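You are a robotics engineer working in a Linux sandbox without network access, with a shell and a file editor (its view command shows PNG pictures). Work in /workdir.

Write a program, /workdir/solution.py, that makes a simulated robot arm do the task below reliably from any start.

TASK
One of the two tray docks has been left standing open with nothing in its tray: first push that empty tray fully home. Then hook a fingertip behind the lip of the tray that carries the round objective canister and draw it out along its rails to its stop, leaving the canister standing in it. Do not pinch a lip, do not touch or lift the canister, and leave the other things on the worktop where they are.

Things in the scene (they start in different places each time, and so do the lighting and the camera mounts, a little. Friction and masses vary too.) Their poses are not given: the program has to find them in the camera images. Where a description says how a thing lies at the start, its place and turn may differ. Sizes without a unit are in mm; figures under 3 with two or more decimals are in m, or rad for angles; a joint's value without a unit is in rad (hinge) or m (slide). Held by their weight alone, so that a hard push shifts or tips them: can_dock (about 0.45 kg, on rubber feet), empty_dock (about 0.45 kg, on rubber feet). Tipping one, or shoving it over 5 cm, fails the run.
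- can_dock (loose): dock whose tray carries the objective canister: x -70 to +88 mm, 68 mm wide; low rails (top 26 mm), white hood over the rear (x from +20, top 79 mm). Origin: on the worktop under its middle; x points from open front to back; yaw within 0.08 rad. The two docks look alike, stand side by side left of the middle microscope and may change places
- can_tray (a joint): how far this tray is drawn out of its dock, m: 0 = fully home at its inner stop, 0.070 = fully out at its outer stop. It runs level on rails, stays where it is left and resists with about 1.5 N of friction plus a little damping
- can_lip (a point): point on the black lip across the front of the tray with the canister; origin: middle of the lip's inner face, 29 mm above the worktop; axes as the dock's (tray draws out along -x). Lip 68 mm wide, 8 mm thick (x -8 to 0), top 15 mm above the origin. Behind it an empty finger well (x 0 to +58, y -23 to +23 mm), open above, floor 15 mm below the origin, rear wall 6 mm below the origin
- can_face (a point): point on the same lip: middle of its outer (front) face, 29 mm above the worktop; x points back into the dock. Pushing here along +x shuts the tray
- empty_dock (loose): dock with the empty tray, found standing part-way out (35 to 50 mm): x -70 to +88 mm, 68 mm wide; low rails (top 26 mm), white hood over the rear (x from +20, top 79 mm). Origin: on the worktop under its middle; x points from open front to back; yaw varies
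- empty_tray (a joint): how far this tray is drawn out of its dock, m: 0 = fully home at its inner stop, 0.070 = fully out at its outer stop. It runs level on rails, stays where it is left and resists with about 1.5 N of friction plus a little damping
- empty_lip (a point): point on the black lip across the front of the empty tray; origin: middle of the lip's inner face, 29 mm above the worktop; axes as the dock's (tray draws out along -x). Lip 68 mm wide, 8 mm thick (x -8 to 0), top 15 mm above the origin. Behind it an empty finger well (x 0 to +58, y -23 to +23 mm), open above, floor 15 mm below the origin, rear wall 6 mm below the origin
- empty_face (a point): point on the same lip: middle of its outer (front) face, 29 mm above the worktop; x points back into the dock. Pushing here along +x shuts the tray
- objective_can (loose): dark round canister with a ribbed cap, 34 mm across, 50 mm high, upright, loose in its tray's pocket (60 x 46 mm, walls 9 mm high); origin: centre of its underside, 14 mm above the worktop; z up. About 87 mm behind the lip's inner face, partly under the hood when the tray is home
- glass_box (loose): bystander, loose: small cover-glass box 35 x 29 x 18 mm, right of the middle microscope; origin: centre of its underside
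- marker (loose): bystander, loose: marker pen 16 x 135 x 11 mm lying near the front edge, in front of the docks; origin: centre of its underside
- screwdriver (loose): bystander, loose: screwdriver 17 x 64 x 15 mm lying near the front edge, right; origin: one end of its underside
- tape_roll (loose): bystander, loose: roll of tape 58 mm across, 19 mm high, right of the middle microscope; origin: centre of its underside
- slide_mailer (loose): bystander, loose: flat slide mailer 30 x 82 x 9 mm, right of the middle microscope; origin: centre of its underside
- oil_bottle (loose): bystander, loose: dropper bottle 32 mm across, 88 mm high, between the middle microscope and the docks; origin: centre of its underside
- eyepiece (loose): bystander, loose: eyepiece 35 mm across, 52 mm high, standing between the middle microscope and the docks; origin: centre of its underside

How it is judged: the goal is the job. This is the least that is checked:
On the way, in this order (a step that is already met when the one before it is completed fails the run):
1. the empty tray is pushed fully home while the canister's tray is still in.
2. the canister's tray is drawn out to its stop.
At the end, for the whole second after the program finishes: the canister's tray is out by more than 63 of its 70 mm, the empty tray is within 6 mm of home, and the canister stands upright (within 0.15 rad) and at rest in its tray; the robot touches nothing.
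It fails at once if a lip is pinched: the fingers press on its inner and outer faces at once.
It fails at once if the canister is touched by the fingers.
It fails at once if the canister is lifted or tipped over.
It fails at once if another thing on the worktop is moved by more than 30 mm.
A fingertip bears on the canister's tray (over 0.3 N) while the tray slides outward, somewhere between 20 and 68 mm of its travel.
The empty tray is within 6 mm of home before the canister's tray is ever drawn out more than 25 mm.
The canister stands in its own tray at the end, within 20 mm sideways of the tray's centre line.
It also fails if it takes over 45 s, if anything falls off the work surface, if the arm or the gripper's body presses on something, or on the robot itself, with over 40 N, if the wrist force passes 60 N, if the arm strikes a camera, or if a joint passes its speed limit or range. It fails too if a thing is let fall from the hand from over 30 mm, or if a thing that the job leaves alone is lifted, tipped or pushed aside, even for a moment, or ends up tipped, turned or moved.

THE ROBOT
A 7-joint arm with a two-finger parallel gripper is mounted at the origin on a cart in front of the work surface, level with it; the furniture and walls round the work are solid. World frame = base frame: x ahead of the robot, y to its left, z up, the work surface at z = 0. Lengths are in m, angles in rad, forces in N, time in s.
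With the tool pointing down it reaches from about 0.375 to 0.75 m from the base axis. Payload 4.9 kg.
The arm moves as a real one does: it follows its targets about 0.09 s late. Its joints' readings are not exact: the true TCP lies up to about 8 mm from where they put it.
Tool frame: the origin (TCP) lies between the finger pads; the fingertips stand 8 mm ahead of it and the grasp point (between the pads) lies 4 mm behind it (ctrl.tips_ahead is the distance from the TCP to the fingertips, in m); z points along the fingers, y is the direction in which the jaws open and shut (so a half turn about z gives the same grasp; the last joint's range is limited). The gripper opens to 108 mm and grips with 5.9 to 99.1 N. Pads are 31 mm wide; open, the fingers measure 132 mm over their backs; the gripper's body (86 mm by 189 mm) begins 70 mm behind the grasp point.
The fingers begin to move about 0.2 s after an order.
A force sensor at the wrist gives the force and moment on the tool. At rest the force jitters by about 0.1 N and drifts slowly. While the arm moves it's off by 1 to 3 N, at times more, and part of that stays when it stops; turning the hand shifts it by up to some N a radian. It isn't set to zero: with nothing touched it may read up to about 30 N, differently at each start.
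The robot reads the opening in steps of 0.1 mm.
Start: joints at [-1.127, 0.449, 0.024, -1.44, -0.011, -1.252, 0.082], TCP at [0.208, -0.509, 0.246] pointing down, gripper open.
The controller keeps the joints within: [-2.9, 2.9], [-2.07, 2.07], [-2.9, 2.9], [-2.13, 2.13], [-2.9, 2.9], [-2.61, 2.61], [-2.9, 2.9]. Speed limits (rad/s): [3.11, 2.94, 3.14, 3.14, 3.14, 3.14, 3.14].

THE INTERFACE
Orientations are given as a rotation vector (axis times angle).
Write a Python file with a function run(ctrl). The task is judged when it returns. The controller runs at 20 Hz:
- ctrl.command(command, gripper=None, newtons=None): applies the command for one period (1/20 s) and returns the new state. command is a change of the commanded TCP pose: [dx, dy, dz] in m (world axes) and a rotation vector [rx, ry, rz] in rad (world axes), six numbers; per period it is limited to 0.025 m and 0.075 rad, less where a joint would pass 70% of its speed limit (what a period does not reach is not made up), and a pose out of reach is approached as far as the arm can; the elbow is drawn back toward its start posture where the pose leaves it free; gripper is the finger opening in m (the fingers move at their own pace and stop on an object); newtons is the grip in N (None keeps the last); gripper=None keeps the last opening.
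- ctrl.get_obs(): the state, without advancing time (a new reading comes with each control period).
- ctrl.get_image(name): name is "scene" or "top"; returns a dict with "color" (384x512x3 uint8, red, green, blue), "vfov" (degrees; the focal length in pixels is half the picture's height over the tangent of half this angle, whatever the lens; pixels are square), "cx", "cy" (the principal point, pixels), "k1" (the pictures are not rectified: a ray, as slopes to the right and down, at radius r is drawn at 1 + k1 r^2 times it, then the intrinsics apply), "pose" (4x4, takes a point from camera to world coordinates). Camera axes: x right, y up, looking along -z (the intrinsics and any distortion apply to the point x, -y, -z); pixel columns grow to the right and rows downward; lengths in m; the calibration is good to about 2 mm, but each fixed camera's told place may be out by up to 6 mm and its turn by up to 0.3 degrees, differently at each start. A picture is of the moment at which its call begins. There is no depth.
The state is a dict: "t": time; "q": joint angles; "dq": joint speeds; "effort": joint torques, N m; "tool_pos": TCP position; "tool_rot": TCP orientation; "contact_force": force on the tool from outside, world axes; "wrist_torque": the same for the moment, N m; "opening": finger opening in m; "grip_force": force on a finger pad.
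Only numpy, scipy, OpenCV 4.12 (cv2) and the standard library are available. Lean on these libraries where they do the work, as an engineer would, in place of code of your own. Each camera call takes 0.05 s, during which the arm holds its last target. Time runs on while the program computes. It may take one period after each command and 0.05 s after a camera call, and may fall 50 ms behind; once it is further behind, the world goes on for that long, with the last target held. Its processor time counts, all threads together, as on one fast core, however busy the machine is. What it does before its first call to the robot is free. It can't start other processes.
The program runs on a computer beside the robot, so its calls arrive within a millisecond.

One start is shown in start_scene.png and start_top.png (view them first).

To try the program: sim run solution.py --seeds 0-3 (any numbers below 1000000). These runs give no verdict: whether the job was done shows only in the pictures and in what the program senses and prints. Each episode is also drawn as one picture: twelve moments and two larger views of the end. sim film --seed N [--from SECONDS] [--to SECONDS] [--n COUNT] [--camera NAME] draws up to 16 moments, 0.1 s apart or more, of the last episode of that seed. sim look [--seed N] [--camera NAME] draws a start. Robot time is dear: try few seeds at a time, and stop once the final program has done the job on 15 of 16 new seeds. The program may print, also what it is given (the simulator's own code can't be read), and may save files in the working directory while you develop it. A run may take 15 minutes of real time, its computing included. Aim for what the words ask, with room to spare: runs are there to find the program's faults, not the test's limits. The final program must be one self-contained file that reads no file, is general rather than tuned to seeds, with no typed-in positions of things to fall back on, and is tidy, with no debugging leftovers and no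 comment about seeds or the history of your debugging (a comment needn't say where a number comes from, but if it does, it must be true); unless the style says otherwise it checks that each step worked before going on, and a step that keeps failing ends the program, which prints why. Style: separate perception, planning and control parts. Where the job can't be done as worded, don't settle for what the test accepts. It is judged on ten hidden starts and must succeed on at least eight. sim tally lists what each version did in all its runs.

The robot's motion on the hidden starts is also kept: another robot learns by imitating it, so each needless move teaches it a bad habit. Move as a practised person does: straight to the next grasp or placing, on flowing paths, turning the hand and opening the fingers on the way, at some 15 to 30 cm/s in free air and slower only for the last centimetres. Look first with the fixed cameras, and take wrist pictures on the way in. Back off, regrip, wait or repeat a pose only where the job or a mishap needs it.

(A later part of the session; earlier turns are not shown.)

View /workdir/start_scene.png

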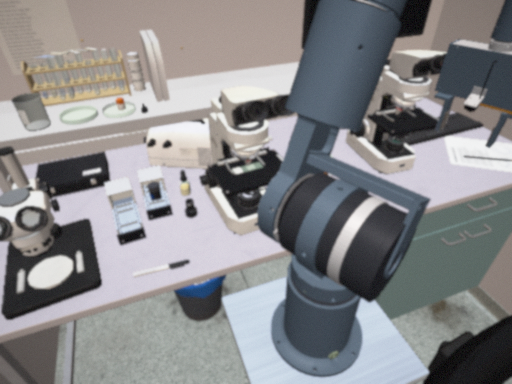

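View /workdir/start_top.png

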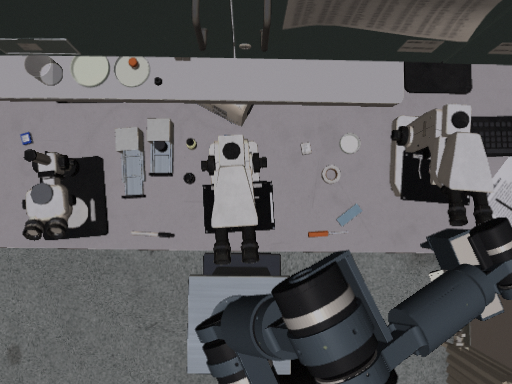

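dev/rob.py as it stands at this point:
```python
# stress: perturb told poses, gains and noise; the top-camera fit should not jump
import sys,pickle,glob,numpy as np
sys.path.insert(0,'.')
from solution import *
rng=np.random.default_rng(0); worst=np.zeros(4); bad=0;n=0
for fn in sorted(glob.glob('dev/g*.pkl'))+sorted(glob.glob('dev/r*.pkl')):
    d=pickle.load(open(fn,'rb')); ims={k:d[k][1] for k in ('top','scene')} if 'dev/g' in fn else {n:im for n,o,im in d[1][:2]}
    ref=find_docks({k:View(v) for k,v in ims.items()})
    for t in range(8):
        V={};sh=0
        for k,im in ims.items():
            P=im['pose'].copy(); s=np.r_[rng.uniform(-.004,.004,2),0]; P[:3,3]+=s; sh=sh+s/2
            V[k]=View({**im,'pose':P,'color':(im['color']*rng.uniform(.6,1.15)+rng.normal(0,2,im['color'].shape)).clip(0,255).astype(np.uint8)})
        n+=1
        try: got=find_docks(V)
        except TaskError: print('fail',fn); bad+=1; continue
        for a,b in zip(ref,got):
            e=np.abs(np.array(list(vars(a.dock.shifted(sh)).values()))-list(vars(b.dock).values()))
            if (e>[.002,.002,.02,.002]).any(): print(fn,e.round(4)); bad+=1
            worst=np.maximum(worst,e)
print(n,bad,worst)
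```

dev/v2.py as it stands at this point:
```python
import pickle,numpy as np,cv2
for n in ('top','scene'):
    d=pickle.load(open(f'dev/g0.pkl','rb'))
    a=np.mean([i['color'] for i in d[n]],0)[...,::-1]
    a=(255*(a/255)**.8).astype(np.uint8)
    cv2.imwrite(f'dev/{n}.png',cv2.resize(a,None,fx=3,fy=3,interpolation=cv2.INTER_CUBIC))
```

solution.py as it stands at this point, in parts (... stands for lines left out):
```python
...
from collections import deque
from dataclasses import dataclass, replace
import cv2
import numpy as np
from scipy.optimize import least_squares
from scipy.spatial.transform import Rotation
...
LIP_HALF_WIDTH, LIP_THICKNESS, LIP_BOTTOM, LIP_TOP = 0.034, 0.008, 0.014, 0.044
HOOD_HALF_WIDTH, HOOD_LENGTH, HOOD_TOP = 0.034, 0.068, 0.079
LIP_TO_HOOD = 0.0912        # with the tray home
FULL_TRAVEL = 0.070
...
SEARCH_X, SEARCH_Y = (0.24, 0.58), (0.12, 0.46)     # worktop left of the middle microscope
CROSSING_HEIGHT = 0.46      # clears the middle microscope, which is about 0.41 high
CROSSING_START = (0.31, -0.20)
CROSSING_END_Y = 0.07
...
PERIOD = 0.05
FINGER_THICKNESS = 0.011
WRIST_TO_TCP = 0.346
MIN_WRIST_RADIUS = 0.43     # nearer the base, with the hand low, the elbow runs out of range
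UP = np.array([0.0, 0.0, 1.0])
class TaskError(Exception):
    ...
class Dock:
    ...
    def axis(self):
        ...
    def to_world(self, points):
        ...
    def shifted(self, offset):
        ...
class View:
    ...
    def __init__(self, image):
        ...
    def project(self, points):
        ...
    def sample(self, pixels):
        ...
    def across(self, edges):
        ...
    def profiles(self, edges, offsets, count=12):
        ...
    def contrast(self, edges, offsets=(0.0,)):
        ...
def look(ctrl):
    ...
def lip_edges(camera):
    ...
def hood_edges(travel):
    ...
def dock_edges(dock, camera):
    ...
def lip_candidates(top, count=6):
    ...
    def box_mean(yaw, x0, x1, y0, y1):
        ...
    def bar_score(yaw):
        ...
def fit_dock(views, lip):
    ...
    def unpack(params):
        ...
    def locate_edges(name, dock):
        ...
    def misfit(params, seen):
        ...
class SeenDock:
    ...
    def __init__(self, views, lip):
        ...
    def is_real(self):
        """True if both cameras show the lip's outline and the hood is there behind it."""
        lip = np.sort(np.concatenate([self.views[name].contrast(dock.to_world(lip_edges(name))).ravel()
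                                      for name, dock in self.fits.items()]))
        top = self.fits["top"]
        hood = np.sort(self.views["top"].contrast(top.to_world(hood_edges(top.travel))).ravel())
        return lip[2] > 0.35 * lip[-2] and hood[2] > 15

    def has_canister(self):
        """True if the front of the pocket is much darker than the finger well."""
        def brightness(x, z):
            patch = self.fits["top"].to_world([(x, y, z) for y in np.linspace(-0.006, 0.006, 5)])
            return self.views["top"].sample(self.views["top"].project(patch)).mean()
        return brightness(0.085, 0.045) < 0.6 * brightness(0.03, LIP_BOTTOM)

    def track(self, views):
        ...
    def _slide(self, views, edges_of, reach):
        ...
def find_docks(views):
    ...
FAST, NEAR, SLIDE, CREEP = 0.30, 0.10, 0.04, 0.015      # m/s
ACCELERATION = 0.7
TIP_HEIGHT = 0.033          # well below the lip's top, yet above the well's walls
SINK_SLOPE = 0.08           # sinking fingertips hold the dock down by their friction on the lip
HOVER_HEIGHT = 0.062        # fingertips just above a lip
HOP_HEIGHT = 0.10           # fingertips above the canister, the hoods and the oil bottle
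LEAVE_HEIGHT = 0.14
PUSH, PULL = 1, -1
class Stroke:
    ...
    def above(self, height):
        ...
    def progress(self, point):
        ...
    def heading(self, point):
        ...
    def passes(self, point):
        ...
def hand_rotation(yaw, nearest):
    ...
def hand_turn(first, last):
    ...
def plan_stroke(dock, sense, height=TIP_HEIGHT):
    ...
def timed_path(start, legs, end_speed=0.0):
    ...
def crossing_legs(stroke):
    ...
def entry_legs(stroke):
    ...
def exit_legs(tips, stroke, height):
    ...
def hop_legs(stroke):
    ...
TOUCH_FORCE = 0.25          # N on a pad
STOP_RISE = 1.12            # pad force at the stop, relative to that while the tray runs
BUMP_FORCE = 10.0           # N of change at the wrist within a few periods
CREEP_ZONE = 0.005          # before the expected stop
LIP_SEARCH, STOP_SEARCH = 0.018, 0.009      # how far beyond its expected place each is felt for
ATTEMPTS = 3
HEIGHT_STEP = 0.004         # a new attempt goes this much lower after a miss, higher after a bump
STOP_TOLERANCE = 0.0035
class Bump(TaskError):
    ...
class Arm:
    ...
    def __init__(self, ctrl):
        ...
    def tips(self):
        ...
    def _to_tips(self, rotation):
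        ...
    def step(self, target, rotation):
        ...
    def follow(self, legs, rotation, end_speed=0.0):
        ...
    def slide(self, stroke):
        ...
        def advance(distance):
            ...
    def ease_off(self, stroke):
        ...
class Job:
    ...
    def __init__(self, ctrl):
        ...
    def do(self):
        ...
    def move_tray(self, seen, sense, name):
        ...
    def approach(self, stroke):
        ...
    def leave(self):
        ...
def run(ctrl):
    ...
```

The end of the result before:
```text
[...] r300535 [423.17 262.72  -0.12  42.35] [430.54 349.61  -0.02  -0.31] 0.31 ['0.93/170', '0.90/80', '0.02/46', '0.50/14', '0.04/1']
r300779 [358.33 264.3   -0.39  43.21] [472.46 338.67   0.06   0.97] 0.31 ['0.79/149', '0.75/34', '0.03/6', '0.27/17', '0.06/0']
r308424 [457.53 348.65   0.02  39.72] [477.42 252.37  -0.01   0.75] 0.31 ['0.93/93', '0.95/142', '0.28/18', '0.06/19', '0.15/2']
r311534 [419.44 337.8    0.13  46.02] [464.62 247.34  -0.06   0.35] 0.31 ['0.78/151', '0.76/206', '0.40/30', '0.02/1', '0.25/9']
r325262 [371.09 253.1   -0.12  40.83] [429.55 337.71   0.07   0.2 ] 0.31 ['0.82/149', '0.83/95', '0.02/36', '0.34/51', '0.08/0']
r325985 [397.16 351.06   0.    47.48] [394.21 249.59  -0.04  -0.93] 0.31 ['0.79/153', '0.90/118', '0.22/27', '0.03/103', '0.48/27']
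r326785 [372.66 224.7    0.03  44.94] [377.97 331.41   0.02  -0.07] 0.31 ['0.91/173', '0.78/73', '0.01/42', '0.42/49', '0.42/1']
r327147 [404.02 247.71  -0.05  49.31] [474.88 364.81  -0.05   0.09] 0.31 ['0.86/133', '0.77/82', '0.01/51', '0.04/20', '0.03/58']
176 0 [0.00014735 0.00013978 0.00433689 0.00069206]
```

```bash
cd /workdir; python3 - <<'E'
s=open('solution.py').read()
a=s.index("        lip = np.sort(np.concatenate"); b=s.index("    def has_canister")
s=s[:a]+'''        def contrasts(camera, edges):
            return self.views[camera].contrast(self.fits[camera].to_world(edges)).ravel()

        lip = np.sort(np.r_[contrasts("top", lip_edges("top")[:2]), contrasts("scene", lip_edges("scene"))])
        hood = np.sort(contrasts("top", hood_edges(self.dock.travel)))
        return lip[1] > 0.4 * lip[-1] and hood[2] > 15

'''+s[b:]
open('solution.py','w').write(s)
E
python3 dev/rob.py; sed -n 245,520p solution.py; cat solution.py dev/wrap.txt > dev/t.py; sim run dev/t.py --seeds 11,20,38,13 | tee dev/out.txt; python3 dev/an.py $(awk '/key/{print $2}' dev/out.txt)
```

View /workdir/dev/a.png

```text
fail dev/g2.pkl
176 1 [0.00014735 0.00013978 0.00433689 0.00069206]
            pieces = np.stack([cuts[:-1], cuts[1:]], axis=-2).reshape(-1, 2, 3)
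            before = self.views[name].profiles(pieces, offsets, 3)
            after = views[name].profiles(pieces + slides[:, None, None, None] * dock.axis, offsets, 3)
            detail = before.var(1).mean(1)
            error = ((after - before) ** 2).mean((2, 3)) / (detail + 1)
            votes += np.exp(-2 * error) @ (detail / (detail + 50))
        return slides[votes.argmax()] if votes.max() > 1.5 else None


def find_docks(views):
    """The dock with the empty tray and the dock with the canister."""
    found = {}
    for lip in lip_candidates(views["top"]):
        seen = SeenDock(views, lip)
        if seen.is_real():
            found.setdefault(seen.has_canister(), seen)
        if len(found) == 2:
            return found[False], found[True]
    raise TaskError("the pictures do not show one empty dock and one with the canister")


# ------------------------------------------------------------------ planning

FAST, NEAR, SLIDE, CREEP = 0.30, 0.10, 0.04, 0.015      # m/s
ACCELERATION = 0.7
TIP_HEIGHT = 0.033          # well below the lip's top, yet above the well's walls
SINK_SLOPE = 0.08           # sinking fingertips hold the dock down by their friction on the lip
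HOVER_HEIGHT = 0.062        # fingertips just above a lip
HOP_HEIGHT = 0.10           # fingertips above the canister, the hoods and the oil bottle
LEAVE_HEIGHT = 0.14
PUSH, PULL = 1, -1


@dataclass(frozen=True)
class Stroke:
    """A straight move of a tray. Positions are the fingertips'."""
    start: np.ndarray
    direction: np.ndarray
    rotation: Rotation
    gap: float              # from the start to the expected first touch
    length: float           # from the first touch to the tray's stop
    sinking: float          # for this far from the start, the tips sink as they go

    def above(self, height):
        return np.array([*self.start[:2], height])

    def progress(self, point):
        return (point - self.start) @ self.direction

    def heading(self, point):
        sinks = self.progress(point) < self.sinking
        return self.direction - sinks * SINK_SLOPE * UP

    def passes(self, point):
        """True if the point is low down and in line with the stroke."""
        return point[2] < HOVER_HEIGHT and abs(np.cross(point - self.start, self.direction)[2]) < 0.02


def hand_rotation(yaw, nearest):
    """Fingers down and jaws along the rails, which turns the hand's narrow side to the
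    microscopes. The hand leans outward if the nearest point could not else be reached."""
    radius = np.hypot(*nearest[:2])
    lean = np.arcsin(max(MIN_WRIST_RADIUS - radius, 0) / WRIST_TO_TCP)
    return (Rotation.from_rotvec(lean * np.cross(UP, nearest) / radius)
            * Rotation.from_euler("xz", [np.pi, yaw + np.pi / 2]))


def hand_turn(first, last):
    """Rotation vector between two hand rotations. A wide turn goes anticlockwise, with the
    base's swing, so that the last joint stays near the middle of its range."""
    turn = (last * first.inv()).as_rotvec()
    return turn * (1 - 2 * np.pi / np.linalg.norm(turn)) if turn[2] < -np.pi / 2 else turn


def plan_stroke(dock, sense, height=TIP_HEIGHT):
    if sense == PUSH:
        gap, length, sinking = 0.020, dock.travel, 0.080
        touch = -LIP_THICKNESS - FINGER_THICKNESS
    else:       # level after the first part: bearing down on a drawn-out tray would rock the dock
        gap, length, sinking = 0.014, FULL_TRAVEL - dock.travel, 0.034 - dock.travel
        touch = FINGER_THICKNESS
    start = dock.to_world([touch - sense * gap, 0, height])
    nearest = start if sense == PUSH else dock.to_world([touch - length, 0, height])
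    return Stroke(start, sense * dock.axis, hand_rotation(dock.yaw, nearest), gap, length, sinking)


def timed_path(start, legs, end_speed=0.0):
    """One point per period along straight legs (end, speed limit, rounding of the corner at the end)."""
    share = np.linspace(0, 1, 40)[1:, None]
    points, limits = [start[None]], [[0.0]]
    for i, (corner, speed, rounding) in enumerate(legs):
        here = points[-1][-1]
        if i + 1 == len(legs):
            piece = here + (corner - here) * share
        else:
            entry, leave = (corner + (p - corner) * min(rounding / np.linalg.norm(p - corner), most)
                            for p, most in ((here, 0.95), (legs[i + 1][0], 0.75)))
            piece = np.vstack([here + (entry - here) * share,
                               (1 - share) ** 2 * entry + 2 * share * (1 - share) * corner + share ** 2 * leave])
        points.append(piece)
        limits.append(np.full(len(piece), speed))
    points, speed = np.vstack(points), np.concatenate(limits)

    steps = np.diff(points, axis=0)
    lengths = np.linalg.norm(steps, axis=1)
    turns = np.linalg.norm(np.diff(steps / lengths[:, None], axis=0), axis=1)
    curvature = 2 * turns / (lengths[1:] + lengths[:-1]) + 1e-9
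    speed[1:-1] = np.minimum(speed[1:-1], np.sqrt(ACCELERATION / curvature))
    speed[-1] = end_speed
    distance = np.r_[0, np.cumsum(lengths)]
    speed = np.sqrt((speed ** 2 + 2 * ACCELERATION * np.abs(distance[:, None] - distance)).min(1))

    times = np.r_[0, np.cumsum(2 * lengths / (speed[1:] + speed[:-1]))]
    ticks = np.linspace(0, times[-1], int(np.ceil(times[-1] / PERIOD)) + 1)[1:]
    return np.column_stack([np.interp(ticks, times, column) for column in points.T])


def crossing_legs(stroke):
    """Up from the start pose, over the middle microscope and down to above a stroke's start."""
    return [(np.array([*CROSSING_START, CROSSING_HEIGHT]), FAST, 0.13),
            (stroke.above(CROSSING_HEIGHT), FAST, stroke.start[1] - CROSSING_END_Y),
            (stroke.above(HOVER_HEIGHT), FAST, 0.001)]


def entry_legs(stroke):
    """Down beside the lip, curving into the stroke."""
    return [(stroke.start, NEAR, 0.008), (stroke.start + 0.006 * stroke.direction, NEAR, 0.0)]


def exit_legs(tips, stroke, height):
    """Off the lip and up."""
    clear = tips - 0.010 * stroke.direction
    return [(clear, NEAR, 0.008), (np.array([*clear[:2], height]), FAST, 0.03)]


def hop_legs(stroke):
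    """Across at a safe height and down to above a stroke's start."""
    return [(stroke.above(HOP_HEIGHT), FAST, 0.03), (stroke.above(HOVER_HEIGHT), FAST, 0.001)]


# ------------------------------------------------------------------- control

TOUCH_FORCE = 0.25          # N on a pad
STOP_RISE = 1.12            # pad force at the stop, relative to that while the tray runs
BUMP_FORCE = 10.0           # N of change at the wrist within a few periods
CREEP_ZONE = 0.005          # before the expected stop
LIP_SEARCH, STOP_SEARCH = 0.018, 0.009      # how far beyond its expected place each is felt for
ATTEMPTS = 3
HEIGHT_STEP = 0.004         # a new attempt goes this much lower after a miss, higher after a bump
STOP_TOLERANCE = 0.0035


class Bump(TaskError):
    """The hand has met something it should not have."""


class Arm:
    """Moves the fingertips of the shut hand and watches the forces."""

    def __init__(self, ctrl):
        self.ctrl = ctrl
        self.obs = ctrl.get_obs()
        self.rotation = Rotation.from_rotvec(self.obs["tool_rot"])
        self.target = self.tips()
        self.forces = deque(maxlen=6)

    def tips(self):
        return self.obs["tool_pos"] + self._to_tips(Rotation.from_rotvec(self.obs["tool_rot"]))

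    def _to_tips(self, rotation):
        return rotation.apply([0, 0, self.ctrl.tips_ahead])

    def step(self, target, rotation):
        move = target - self._to_tips(rotation) - self.target + self._to_tips(self.rotation)
        turn = (rotation * self.rotation.inv()).as_rotvec()
        self.obs = self.ctrl.command(np.r_[move, turn], gripper=0.0, newtons=20.0)
        self.target, self.rotation = target, rotation
        self.forces.append(self.obs["contact_force"])
        if np.linalg.norm(self.forces[-1] - self.forces[0]) > BUMP_FORCE:
            raise Bump(f"the hand met something at {np.round(self.tips(), 3)}")

    def follow(self, legs, rotation, end_speed=0.0):
        """Follow a path, turning the hand on the way."""
        path = timed_path(self.target, legs, end_speed)
        self.forces.clear()
        first = self.rotation
        turn = hand_turn(first, rotation)
        for point, share in zip(path, np.linspace(0, 1.2, len(path) + 1)[1:].clip(0, 1)):
            self.step(point, Rotation.from_rotvec(turn * share ** 2 * (3 - 2 * share)) * first)

    def slide(self, stroke):
        """Meet the lip and take the tray to its stop.
        Returns how much later than expected the lip was met, and whether the stop was felt."""
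        def advance(distance):
            self.step(self.target + distance * stroke.heading(self.target), stroke.rotation)

        free = stroke.progress(self.tips())
        while self.obs["grip_force"] < TOUCH_FORCE:
            free = stroke.progress(self.tips())
            if free > stroke.gap + LIP_SEARCH:
                return None, False
            advance(SLIDE * PERIOD)
        touch = (free + stroke.progress(self.tips())) / 2

        stop = touch + stroke.length
        running = deque(maxlen=5)
        while stroke.progress(self.target) < stop + STOP_SEARCH:
            advance(np.clip(stop - CREEP_ZONE - stroke.progress(self.target), CREEP * PERIOD, SLIDE * PERIOD))
            running.append(self.obs["grip_force"])
            if stroke.progress(self.tips()) > stop - CREEP_ZONE and running[-1] > STOP_RISE * min(running):
                return touch - stroke.gap, True
        return touch - stroke.gap, False

    def ease_off(self, stroke):
        """Take back the lead of the target over the hand, so that it stops pressing."""
        self.forces.clear()
        self.step(self.tips() - 0.0005 * stroke.direction, self.rotation)


class Job:
    """The two strokes in order, each checked in the pictures before going on."""

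    def __init__(self, ctrl):
        self.ctrl = ctrl
        self.arm = Arm(ctrl)
        self.offset = np.zeros(3)       # where the arm meets things, less where the cameras put them
        self.last_stroke = None

    def do(self):
        empty, loaded = find_docks(look(self.ctrl))
        self.move_tray(empty, PUSH, "empty tray")
        self.move_tray(loaded, PULL, "canister's tray")

    def move_tray(self, seen, sense, name):
        goal = 0.0 if sense == PUSH else FULL_TRAVEL
        dock, height = seen.dock, TIP_HEIGHT
        for _ in range(ATTEMPTS):
            stroke = plan_stroke(dock.shifted(self.offset), sense, height)
            felt_stop = False
            try:
                self.approach(stroke)
                late, felt_stop = self.arm.slide(stroke)
                if late is None:
                    height -= HEIGHT_STEP
                else:
                    self.offset += late * stroke.direction
            except Bump as bump:
                if not stroke.passes(self.arm.tips()):
                    raise
                print(f"{name}: {bump}")
                height += HEIGHT_STEP
            self.last_stroke = stroke
            self.arm.ease_off(stroke)

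            now = seen.track(look(self.ctrl))
            if now is not None:
                dock = now
                print(f"{name}: seen {1000 * dock.travel:.0f} mm out, stop {'felt' if felt_stop else 'not felt'}")
                if abs(dock.travel - goal) < STOP_TOLERANCE:
                    return
            elif felt_stop:
                print(f"{name}: hidden by the arm, stop felt")
                return
        raise TaskError(f"the {name} was not at its stop after {ATTEMPTS} attempts")

    def approach(self, stroke):
        if self.last_stroke is None:
            legs = crossing_legs(stroke)
        else:
            legs = exit_legs(self.arm.target, self.last_stroke, HOP_HEIGHT) + hop_legs(stroke)
        self.arm.follow(legs + entry_legs(stroke), stroke.rotation, SLIDE)

    def leave(self):
        """Take the fingers out from among the trays."""
        if self.last_stroke is not None and self.arm.target[2] < HOVER_HEIGHT:
            self.arm.follow(exit_legs(self.arm.target, self.last_stroke, LEAVE_HEIGHT), self.arm.rotation)
seed 11: ran (13.84 s, 0.14 s of it while the program computed)
  peaks (forces smoothed over 0.04 s; joint_speed as a share of its limit): {'wrist_N': 5.37, 'joint_speed': 0.26}
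  printed:
    empty tray: seen 0 mm out, stop felt
    canister's tray: seen 70 mm out, stop felt
    key 302790
seed 20: ran (13.27 s, 0.12 s of it while the program computed)
  peaks (forces smoothed over 0.04 s; joint_speed as a share of its limit): {'wrist_N': 3.95, 'joint_speed': 0.26}
  printed:
    empty tray: seen -2 mm out, stop felt
    canister's tray: seen 71 mm out, stop felt
    key 331899
seed 38: ran (13.77 s, 0.12 s of it while the program computed)
  peaks (forces smoothed over 0.04 s; joint_speed as a share of its limit): {'wrist_N': 7.12, 'joint_speed': 0.23}
  printed:
    empty tray: seen 0 mm out, stop felt
    canister's tray: seen 70 mm out, stop felt
    key 308779
seed 13: ran (13.07 s, 0.17 s of it while the program computed)
  peaks (forces smoothed over 0.04 s; joint_speed as a share of its limit): {'wrist_N': 4.72, 'joint_speed': 0.24}
  printed:
    empty tray: seen 1 mm out, stop felt
    canister's tray: seen 71 mm out, stop felt
    key 326604
seed 11 drawn, picture: /workdir/pics/film_31_11.png
seed 13 drawn, picture: /workdir/pics/film_31_13.png
seed 20 drawn, picture: /workdir/pics/film_31_20.png
seed 38 drawn, picture: /workdir/pics/film_31_38.png
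4 run
302790 E [290.05 314.37   0.25  43.48] C [434.64 208.85  -0.07   0.21] dock shove [0.0, -2.5] q4min -2.1 q7 -1.04 0.08
   t 5.6 len 42.4 z 35.9 med 0.98 tail [0.98 0.98 0.98 0.94 0.91 0.86 0.84 0.84 0.83 0.85 1.68 2.35] F [-1.89 -1.11  1.59]
   t 9.3 len 73.0 z 38.9 med 0.88 tail [0.78 0.79 0.79 0.79 0.8  0.79 0.79 0.79 0.79 0.79 1.04 0.95] F [1.85 0.27 0.52]
331899 E [404.96 204.66   0.34  34.28] C [441.   351.03   0.01  -0.08] dock shove [0.5, -3.5] q4min -2.09 q7 -1.3 0.08
   t 5.2 len 34.9 z 37.2 med 0.94 tail [0.91 0.86 0.84 0.85 0.85 0.83 0.84 0.86 0.86 0.85 1.55 1.62] F [-1.89 -0.95  1.9 ]
   t 8.7 len 74.0 z 38.8 med 0.88 tail [0.79 0.79 0.79 0.79 0.79 0.79 0.79 0.79 0.79 0.79 0.91 0.86] F [2.03 0.09 0.72]
308779 E [435.8  361.31   0.03  41.45] C [470.92 193.     0.02  -0.1 ] dock shove [0.0, 0.0] q4min -1.96 q7 -1.11 0.08
   t 5.6 len 40.8 z 36.4 med 0.90 tail [0.9  0.9  0.87 0.84 0.81 0.81 0.8  0.8  0.81 0.82 2.39 2.77] F [-1.66  0.1   1.77]
   t 9.4 len 69.8 z 38.7 med 0.89 tail [0.87 0.87 0.83 0.78 0.76 0.78 0.79 0.79 0.79 0.79 1.19 1.13] F [1.63 0.13 1.11]
326604 E [428.22 333.09  -0.02  38.27] C [409.95 244.54  -0.03   0.32] dock shove [0.5, -1.0] q4min -2.03 q7 -0.91 0.08
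   t 5.5 len 36.6 z 37.2 med 0.90 tail [0.9  0.9  0.9  0.89 0.85 0.81 0.81 0.82 0.81 0.82 1.77 1.9 ] F [-1.39  0.04  1.84]
   t 8.7 len 70.4 z 38.9 med 0.88 tail [0.87 0.83 0.78 0.77 0.78 0.79 0.79 0.79 0.79 0.79 1.04 0.98] F [1.41 0.17 0.81]
```

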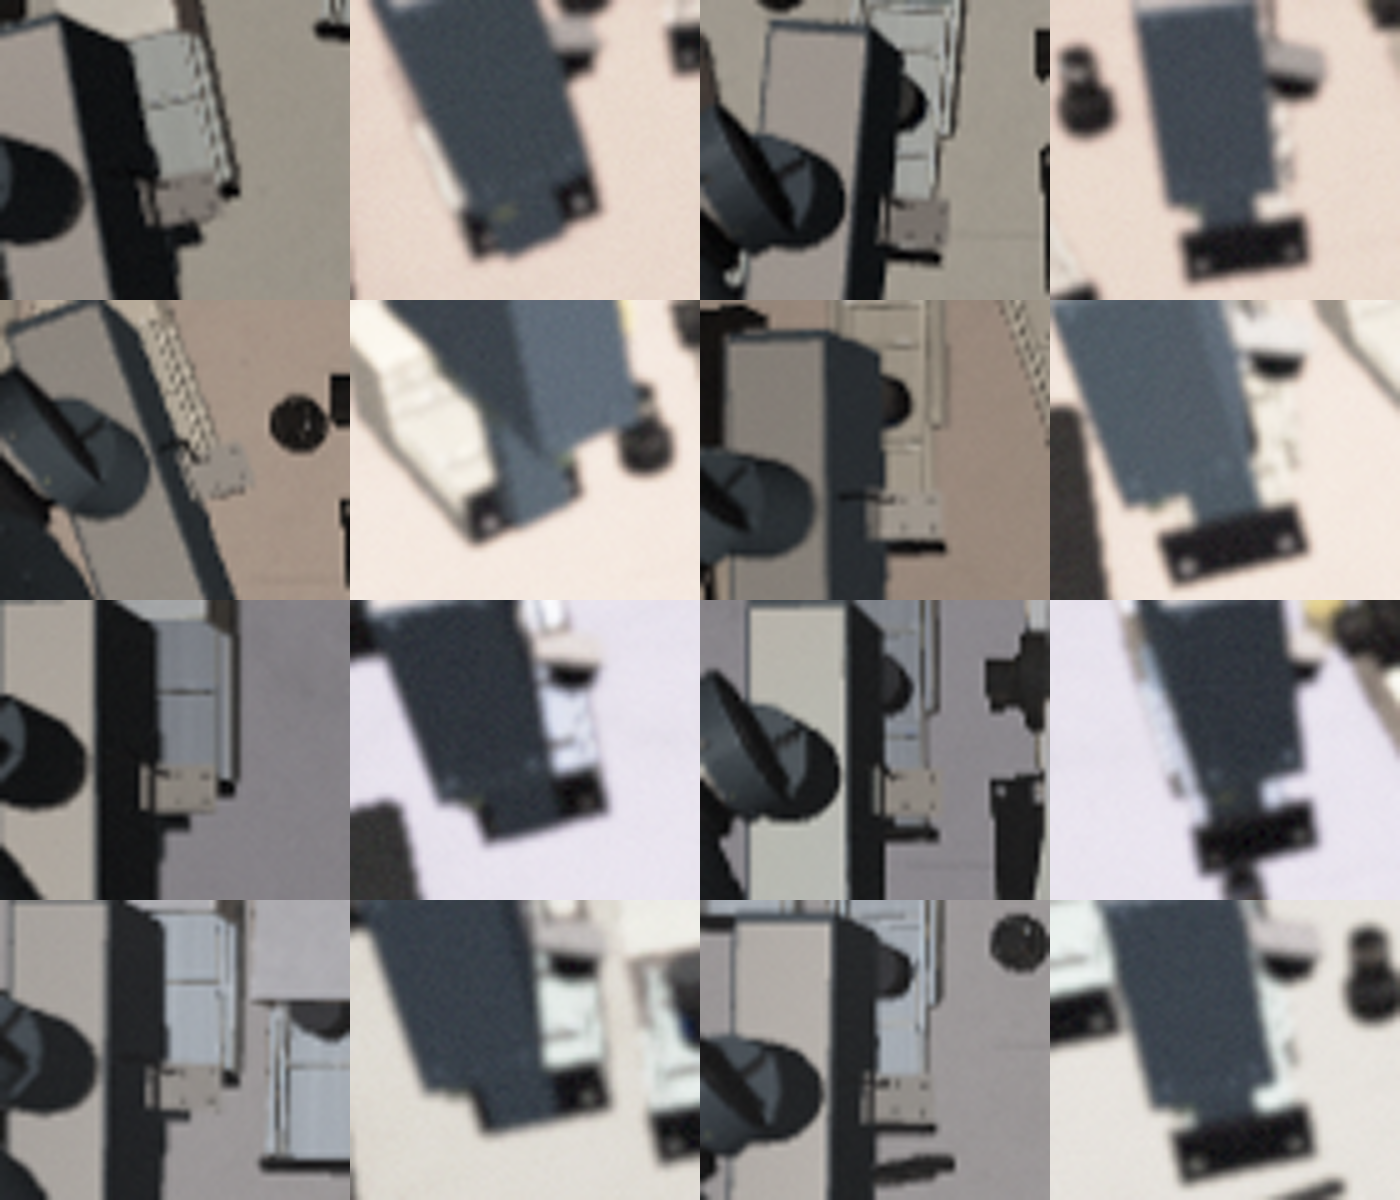

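```bash
cd /workdir; python3 - <<'E'
s=open('solution.py').read()
a=s.index("        def contrasts(camera"); b=s.index("    def has_canister")
s=s[:a]+'''        def contrasts(camera, edges):
            return np.sort(self.views[camera].contrast(self.fits[camera].to_world(edges)).ravel())

        above, ahead = contrasts("top", lip_edges("top")[:2]), contrasts("scene", lip_edges("scene"))
        hood = contrasts("top", hood_edges(self.dock.travel))
        return above[0] > 0.4 * above[-1] and ahead[1] > 0.5 * ahead[-1] and hood[2] > 15

'''+s[b:]
open('solution.py','w').write(s)
E
python3 dev/rob.py
cat > dev/mar.py <<'E'
import pickle,glob,numpy as np
src=open('solution.py').read().replace("        return slides[votes.argmax()] if","        far=abs(slides-slides[votes.argmax()])>.006; print('%.1f/%.1f'%(votes.max(),votes[far].max()),end='  ')\n        return slides[votes.argmax()] if")
exec(src)
for fn in sorted(glob.glob('dev/r*.pkl')):
    L,I=pickle.load(open(fn,'rb')); Vs=[{n:View(im) for n,o,im in I[i:i+2]} for i in range(0,len(I),2)]
    e,c=find_docks(Vs[0]); e.track(Vs[1]); c.track(Vs[-1]); print(fn,[int(SeenDock(Vs[0],l).is_real()) for l in lip_candidates(Vs[0]['top'])])
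E
python3 dev/mar.py
cat solution.py > dev/t2.py; cat >> dev/t2.py <<'E'
_p=plan_stroke; _n={1:0,-1:0}
def plan_stroke(dock,sense,height=TIP_HEIGHT):
    _n[sense]+=1
    if _n[sense]==1:
        return replace(_p(dock,sense,height),length=.015) if sense==1 else _p(dock,sense,.058)
    return _p(dock,sense,height)
E
sim run dev/t2.py --seeds 9
```

```text
208 0 [0.00014735 0.00013978 0.00433689 0.00069206]
7.7/3.9  6.5/1.8  14.6/3.3  8.8/2.9  dev/r300535.pkl [1, 1, 0, 0, 0, 0]
8.9/4.5  5.2/1.6  13.1/4.1  4.6/3.3  dev/r300779.pkl [1, 1, 0, 0, 0, 0]
7.0/3.1  6.3/0.8  11.4/4.0  10.5/5.6  dev/r302790.pkl [1, 1, 0, 0, 0, 0]
8.0/3.7  2.2/1.1  11.9/4.0  7.4/3.7  dev/r308424.pkl [1, 1, 0, 0, 0, 0]
8.4/3.5  7.1/1.6  11.4/3.4  8.7/4.4  dev/r308779.pkl [1, 1, 0, 0, 1, 0]
7.3/3.6  6.3/1.2  11.6/4.5  8.2/5.7  dev/r311534.pkl [1, 1, 0, 0, 0, 0]
9.2/3.5  8.5/1.8  13.3/4.2  10.6/3.1  dev/r325262.pkl [1, 1, 0, 0, 0, 0]
7.6/3.3  2.5/1.4  12.5/3.5  6.9/3.8  dev/r325985.pkl [1, 1, 0, 0, 0, 0]
8.8/3.8  1.7/0.8  11.5/3.4  8.5/4.8  dev/r326604.pkl [1, 1, 0, 1, 0, 0]
6.9/3.8  6.0/1.3  11.3/4.6  7.4/2.5  dev/r326785.pkl [1, 1, 0, 0, 0, 0]
6.9/3.4  2.3/2.1  14.2/4.1  5.5/1.8  dev/r327147.pkl [1, 1, 0, 0, 0, 0]
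7.2/3.9  2.1/0.9  14.6/3.7  4.8/2.0  dev/r331899.pkl [1, 1, 0, 0, 0, 0]
seed 9: ran (18.39 s, 0.14 s of it while the program computed)
  peaks (forces smoothed over 0.04 s; joint_speed as a share of its limit): {'wrist_N': 3.4, 'joint_speed': 0.26}
  printed:
    empty tray: seen 22 mm out, stop not felt
    empty tray: seen 2 mm out, stop felt
    canister's tray: seen 2 mm out, stop not felt
    canister's tray: seen 71 mm out, stop felt
seed 9 drawn, picture: /workdir/pics/film_32_9.png
1 run
```

```bash
cd /workdir; python3 - <<'E'
s=open('solution.py').read()
def rep(a,b):
    global s
    assert a in s,a
    s=s.replace(a,b)
rep('''        return slides[votes.argmax()] if votes.max() > 1.5 else None
''','''        best = slides[votes.argmax()]
        rival = votes[np.abs(slides - best) > 0.006].max()
        return best if votes.max() > max(1.5, 1.3 * rival) else None
''')
a=s.index("            now = seen.track("); b=s.index("        raise TaskError(f\"the {name} was not")
s=s[:a]+'''            dock = seen.track(look(self.ctrl))
            if dock is None and felt_stop:
                print(f"{name}: stop felt, dock hidden by the arm")
                return
            if dock is None:
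                self.leave()
                dock = seen.track(look(self.ctrl))
            if dock is None:
                raise TaskError(f"the stop of the {name} was not felt and its dock cannot be seen")
            print(f"{name}: stop {'felt' if felt_stop else 'not felt'}, seen {round(1000 * dock.travel)} mm out")
            if abs(dock.travel - goal) < STOP_TOLERANCE:
                return
'''+s[b:]
rep('''            legs = crossing_legs(stroke)
        else:
            legs = exit_legs(self.arm.target, self.last_stroke, HOP_HEIGHT) + hop_legs(stroke)
''','''            legs = crossing_legs(stroke)
        elif self.among_trays():
            legs = exit_legs(self.arm.target, self.last_stroke, HOP_HEIGHT) + hop_legs(stroke)
        else:
            legs = hop_legs(stroke)
''')
rep('''    def leave(self):
        """Take the fingers out from among the trays."""
        if self.last_stroke is not None and self.arm.target[2] < HOVER_HEIGHT:
''','''    def among_trays(self):
        return self.last_stroke is not None and self.arm.target[2] < HOVER_HEIGHT

    def leave(self):
        if self.among_trays():
''')
open('solution.py','w').write(s)
E
sim run solution.py --seeds 1000-1007 | grep -v drawn
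```

```text
seed 1000: ran (13.43 s, 0.13 s of it while the program computed)
  peaks (forces smoothed over 0.04 s; joint_speed as a share of its limit): {'wrist_N': 3.23, 'joint_speed': 0.26}
  printed:
    empty tray: stop felt, seen 1 mm out
    canister's tray: stop felt, seen 69 mm out
seed 1001: ran (13.74 s, 0.14 s of it while the program computed)
  peaks (forces smoothed over 0.04 s; joint_speed as a share of its limit): {'wrist_N': 4.31, 'joint_speed': 0.26}
  printed:
    empty tray: stop felt, dock hidden by the arm
    canister's tray: stop felt, seen 69 mm out
seed 1002: ran (13.37 s, 0.12 s of it while the program computed)
  peaks (forces smoothed over 0.04 s; joint_speed as a share of its limit): {'wrist_N': 5.67, 'joint_speed': 0.26}
  printed:
    empty tray: stop felt, seen 1 mm out
    canister's tray: stop felt, seen 70 mm out
seed 1003: ran (13.67 s, 0.23 s of it while the program computed)
  peaks (forces smoothed over 0.04 s; joint_speed as a share of its limit): {'wrist_N': 4.88, 'joint_speed': 0.23}
  printed:
    empty tray: stop felt, seen 1 mm out
    canister's tray: stop felt, seen 68 mm out
seed 1004: ran (13.43 s, 0.18 s of it while the program computed)
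  peaks (forces smoothed over 0.04 s; joint_speed as a share of its limit): {'wrist_N': 4.63, 'joint_speed': 0.24}
  printed:
    empty tray: stop felt, seen 3 mm out
    canister's tray: stop felt, seen 70 mm out
seed 1005: ran (13.15 s, 0.15 s of it while the program computed)
  peaks (forces smoothed over 0.04 s; joint_speed as a share of its limit): {'wrist_N': 5.02, 'joint_speed': 0.27}
  printed:
    empty tray: stop felt, seen 0 mm out
    canister's tray: stop felt, seen 69 mm out
seed 1006: ran (13.27 s, 0.12 s of it while the program computed)
  peaks (forces smoothed over 0.04 s; joint_speed as a share of its limit): {'wrist_N': 4.9, 'joint_speed': 0.26}
  printed:
    empty tray: stop felt, seen 0 mm out
    canister's tray: stop felt, seen 70 mm out
seed 1007: ran (13.46 s, 0.16 s of it while the program computed)
  peaks (forces smoothed over 0.04 s; joint_speed as a share of its limit): {'wrist_N': 4.37, 'joint_speed': 0.26}
  printed:
    empty tray: stop felt, seen 2 mm out
    canister's tray: stop felt, seen 68 mm out
8 run
```

```bash
cd /workdir; sim run solution.py --seeds 1008-1015 | grep -v drawn; python3 - <<'E'
import cv2,glob,numpy as np
T=[];S=[]
for s in range(1000,1016):
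    a=cv2.imread(glob.glob(f'pics/film_*_{s}.png')[0])
    t=cv2.resize(a[675+115:675+305,110:300],(380,380),interpolation=cv2.INTER_CUBIC); cv2.putText(t,str(s),(2,16),0,.6,(0,0,255),2); T.append(t)
    t=cv2.resize(a[675+165:675+355,680:870],(380,380),interpolation=cv2.INTER_CUBIC); cv2.putText(t,str(s),(2,16),0,.6,(0,0,255),2); S.append(t)
for n,X in (('top',T),('scene',S)): cv2.imwrite(f'dev/{n}.png',np.vstack([np.hstack(X[i:i+4]) for i in range(0,16,4)]))
E
```

View /workdir/dev/top.png

View /workdir/dev/scene.png

```text
seed 1008: ran (13.32 s, 0.17 s of it while the program computed)
  peaks (forces smoothed over 0.04 s; joint_speed as a share of its limit): {'wrist_N': 3.85, 'joint_speed': 0.26}
  printed:
    empty tray: stop felt, seen 0 mm out
    canister's tray: stop felt, seen 69 mm out
seed 1009: ran (13.31 s, 0.16 s of it while the program computed)
  peaks (forces smoothed over 0.04 s; joint_speed as a share of its limit): {'wrist_N': 5.12, 'joint_speed': 0.23}
  printed:
    empty tray: stop felt, seen 1 mm out
    canister's tray: stop felt, seen 71 mm out
seed 1010: ran (13.17 s, 0.27 s of it while the program computed)
  peaks (forces smoothed over 0.04 s; joint_speed as a share of its limit): {'wrist_N': 5.03, 'joint_speed': 0.27}
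  printed:
    empty tray: stop felt, seen 1 mm out
    canister's tray: stop felt, seen 70 mm out
seed 1011: ran (13.44 s, 0.24 s of it while the program computed)
  peaks (forces smoothed over 0.04 s; joint_speed as a share of its limit): {'wrist_N': 3.41, 'joint_speed': 0.26}
  printed:
    empty tray: stop felt, dock hidden by the arm
    canister's tray: stop felt, seen 71 mm out
seed 1012: ran (13.57 s, 0.17 s of it while the program computed)
  peaks (forces smoothed over 0.04 s; joint_speed as a share of its limit): {'wrist_N': 4.86, 'joint_speed': 0.23}
  printed:
    empty tray: stop felt, seen -1 mm out
    canister's tray: stop felt, seen 68 mm out
seed 1013: ran (13.65 s, 0.15 s of it while the program computed)
  peaks (forces smoothed over 0.04 s; joint_speed as a share of its limit): {'wrist_N': 6.16, 'joint_speed': 0.25}
  printed:
    empty tray: stop felt, seen 0 mm out
    canister's tray: stop felt, seen 68 mm out
seed 1014: ran (13.57 s, 0.12 s of it while the program computed)
  peaks (forces smoothed over 0.04 s; joint_speed as a share of its limit): {'wrist_N': 3.65, 'joint_speed': 0.25}
  printed:
    empty tray: stop felt, seen 2 mm out
    canister's tray: stop felt, seen 70 mm out
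seed 1015: ran (13.48 s, 0.13 s of it while the program computed)
  peaks (forces smoothed over 0.04 s; joint_speed as a share of its limit): {'wrist_N': 4.03, 'joint_speed': 0.26}
  printed:
    empty tray: stop felt, seen 2 mm out
    canister's tray: stop felt, seen 69 mm out
8 run
```

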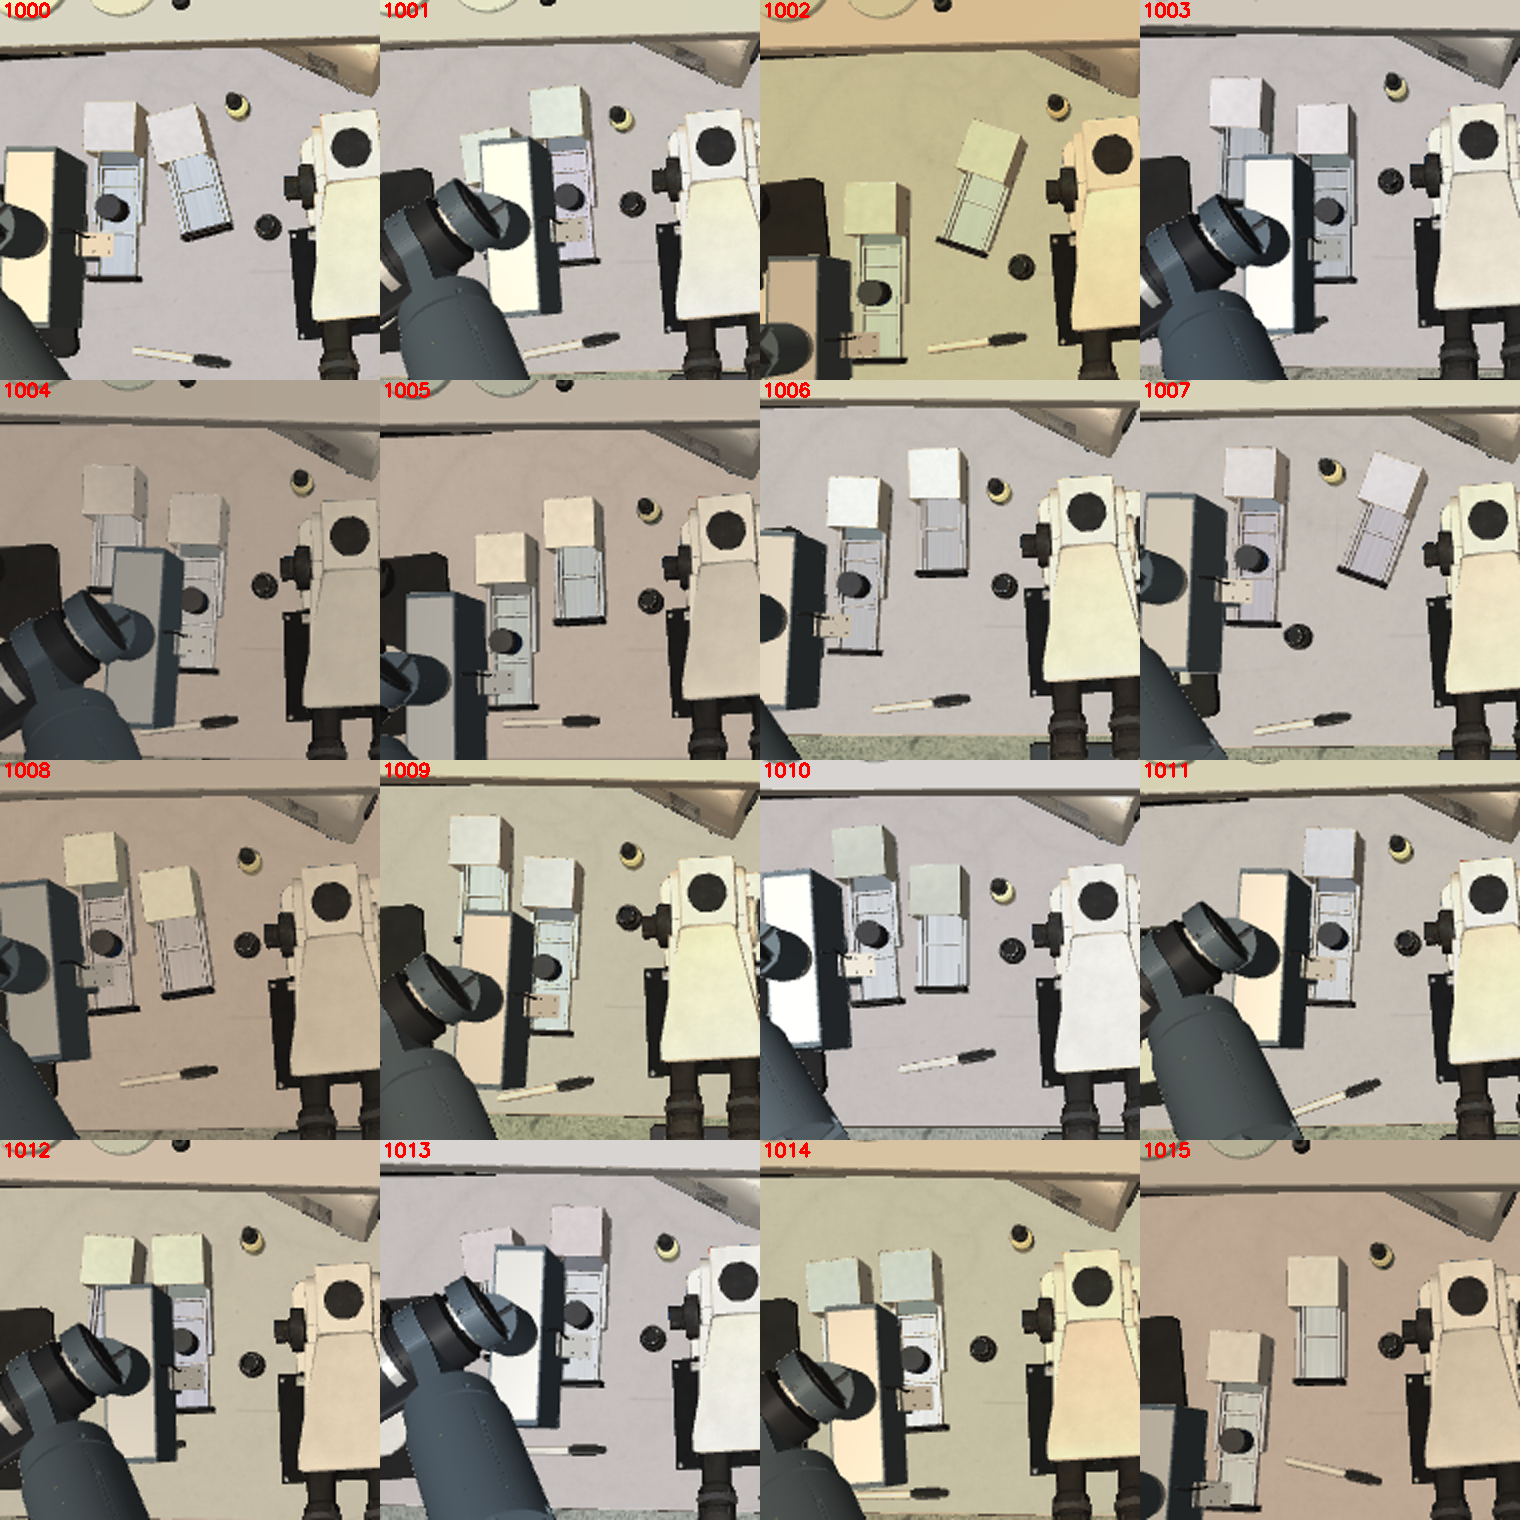

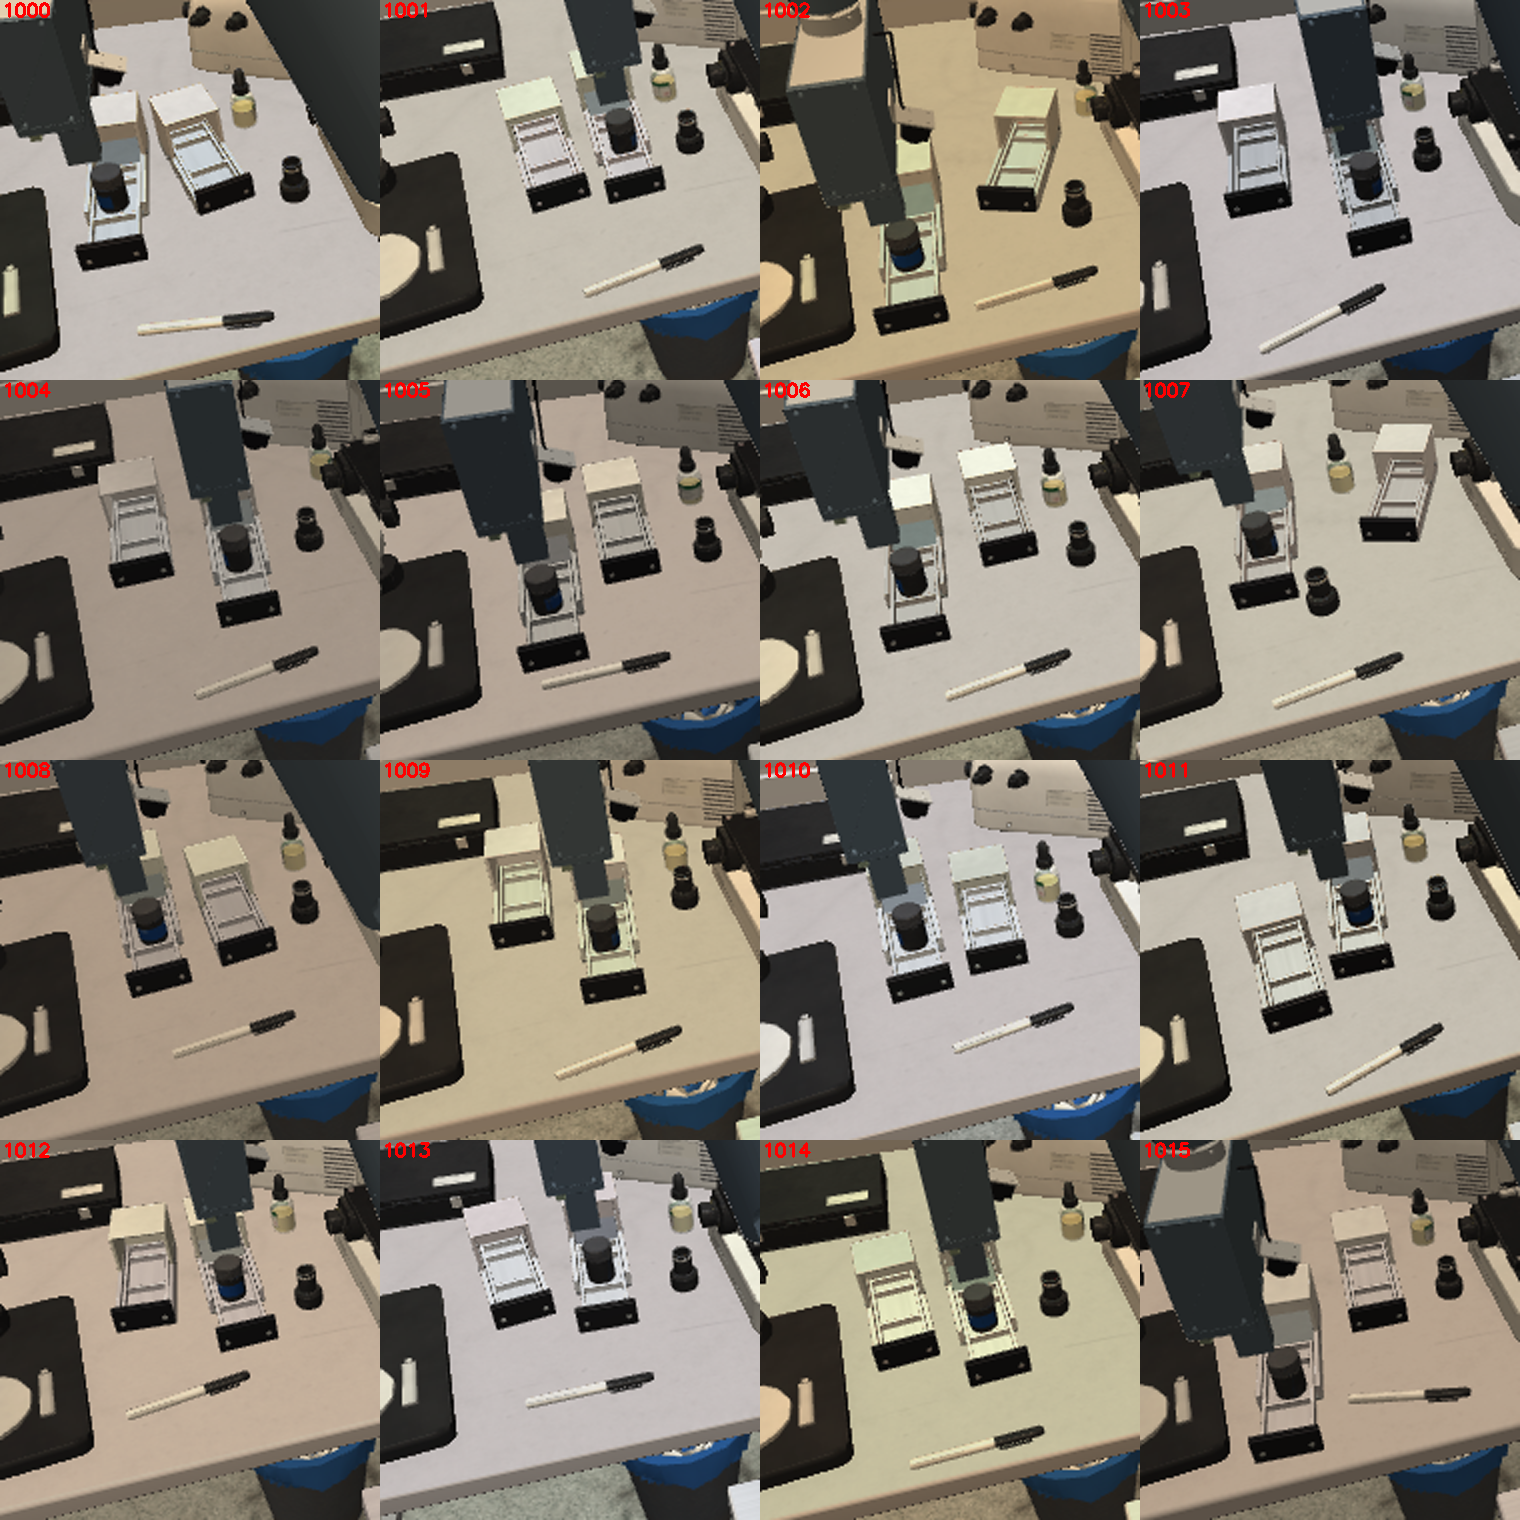

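```bash
cd /workdir; sim tally | tail -20; grep -nE "seed|pickle|open\(|print" solution.py; wc -l solution.py
```

```text
version 1, dev/grab.py: 14 runs, on seeds 0-5,13,19,25,30,38,44,49,52; peak wrist force 0 N, highest fall 0 mm, largest shift of a thing to be left alone 0 mm
version 2, dev/explore.py: 1 runs, on seeds 0; peak wrist force 3 N, highest fall 0 mm, largest shift of a thing to be left alone 0 mm
version 3, dev/t.py: 4 runs, on seeds 1-4; peak wrist force 6 N, highest fall 0 mm, largest shift of a thing to be left alone 0 mm
version 4, dev/t.py: 4 runs, on seeds 4-7; peak wrist force 7 N, highest fall 0 mm, largest shift of a thing to be left alone 0 mm
version 5, dev/t.py: 4 runs, on seeds 4-5,7-8; peak wrist force 7 N, highest fall 0 mm, largest shift of a thing to be left alone 0 mm
version 6, dev/t.py: 4 runs, on seeds 11,13,20,38; peak wrist force 7 N, highest fall 0 mm, largest shift of a thing to be left alone 0 mm
version 7, dev/t2.py: 1 runs, on seeds 9; peak wrist force 3 N, highest fall 0 mm, largest shift of a thing to be left alone 0 mm
version 8, solution.py as it stands: 16 runs, on seeds 1000-1015; peak wrist force 6 N, highest fall 0 mm, largest shift of a thing to be left alone 0 mm
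496:                print(f"{name}: {bump}")
503:                print(f"{name}: stop felt, dock hidden by the arm")
510:            print(f"{name}: stop {'felt' if felt_stop else 'not felt'}, seen {round(1000 * dock.travel)} mm out")
540:        print("Stopped:", error)
540 solution.py
```

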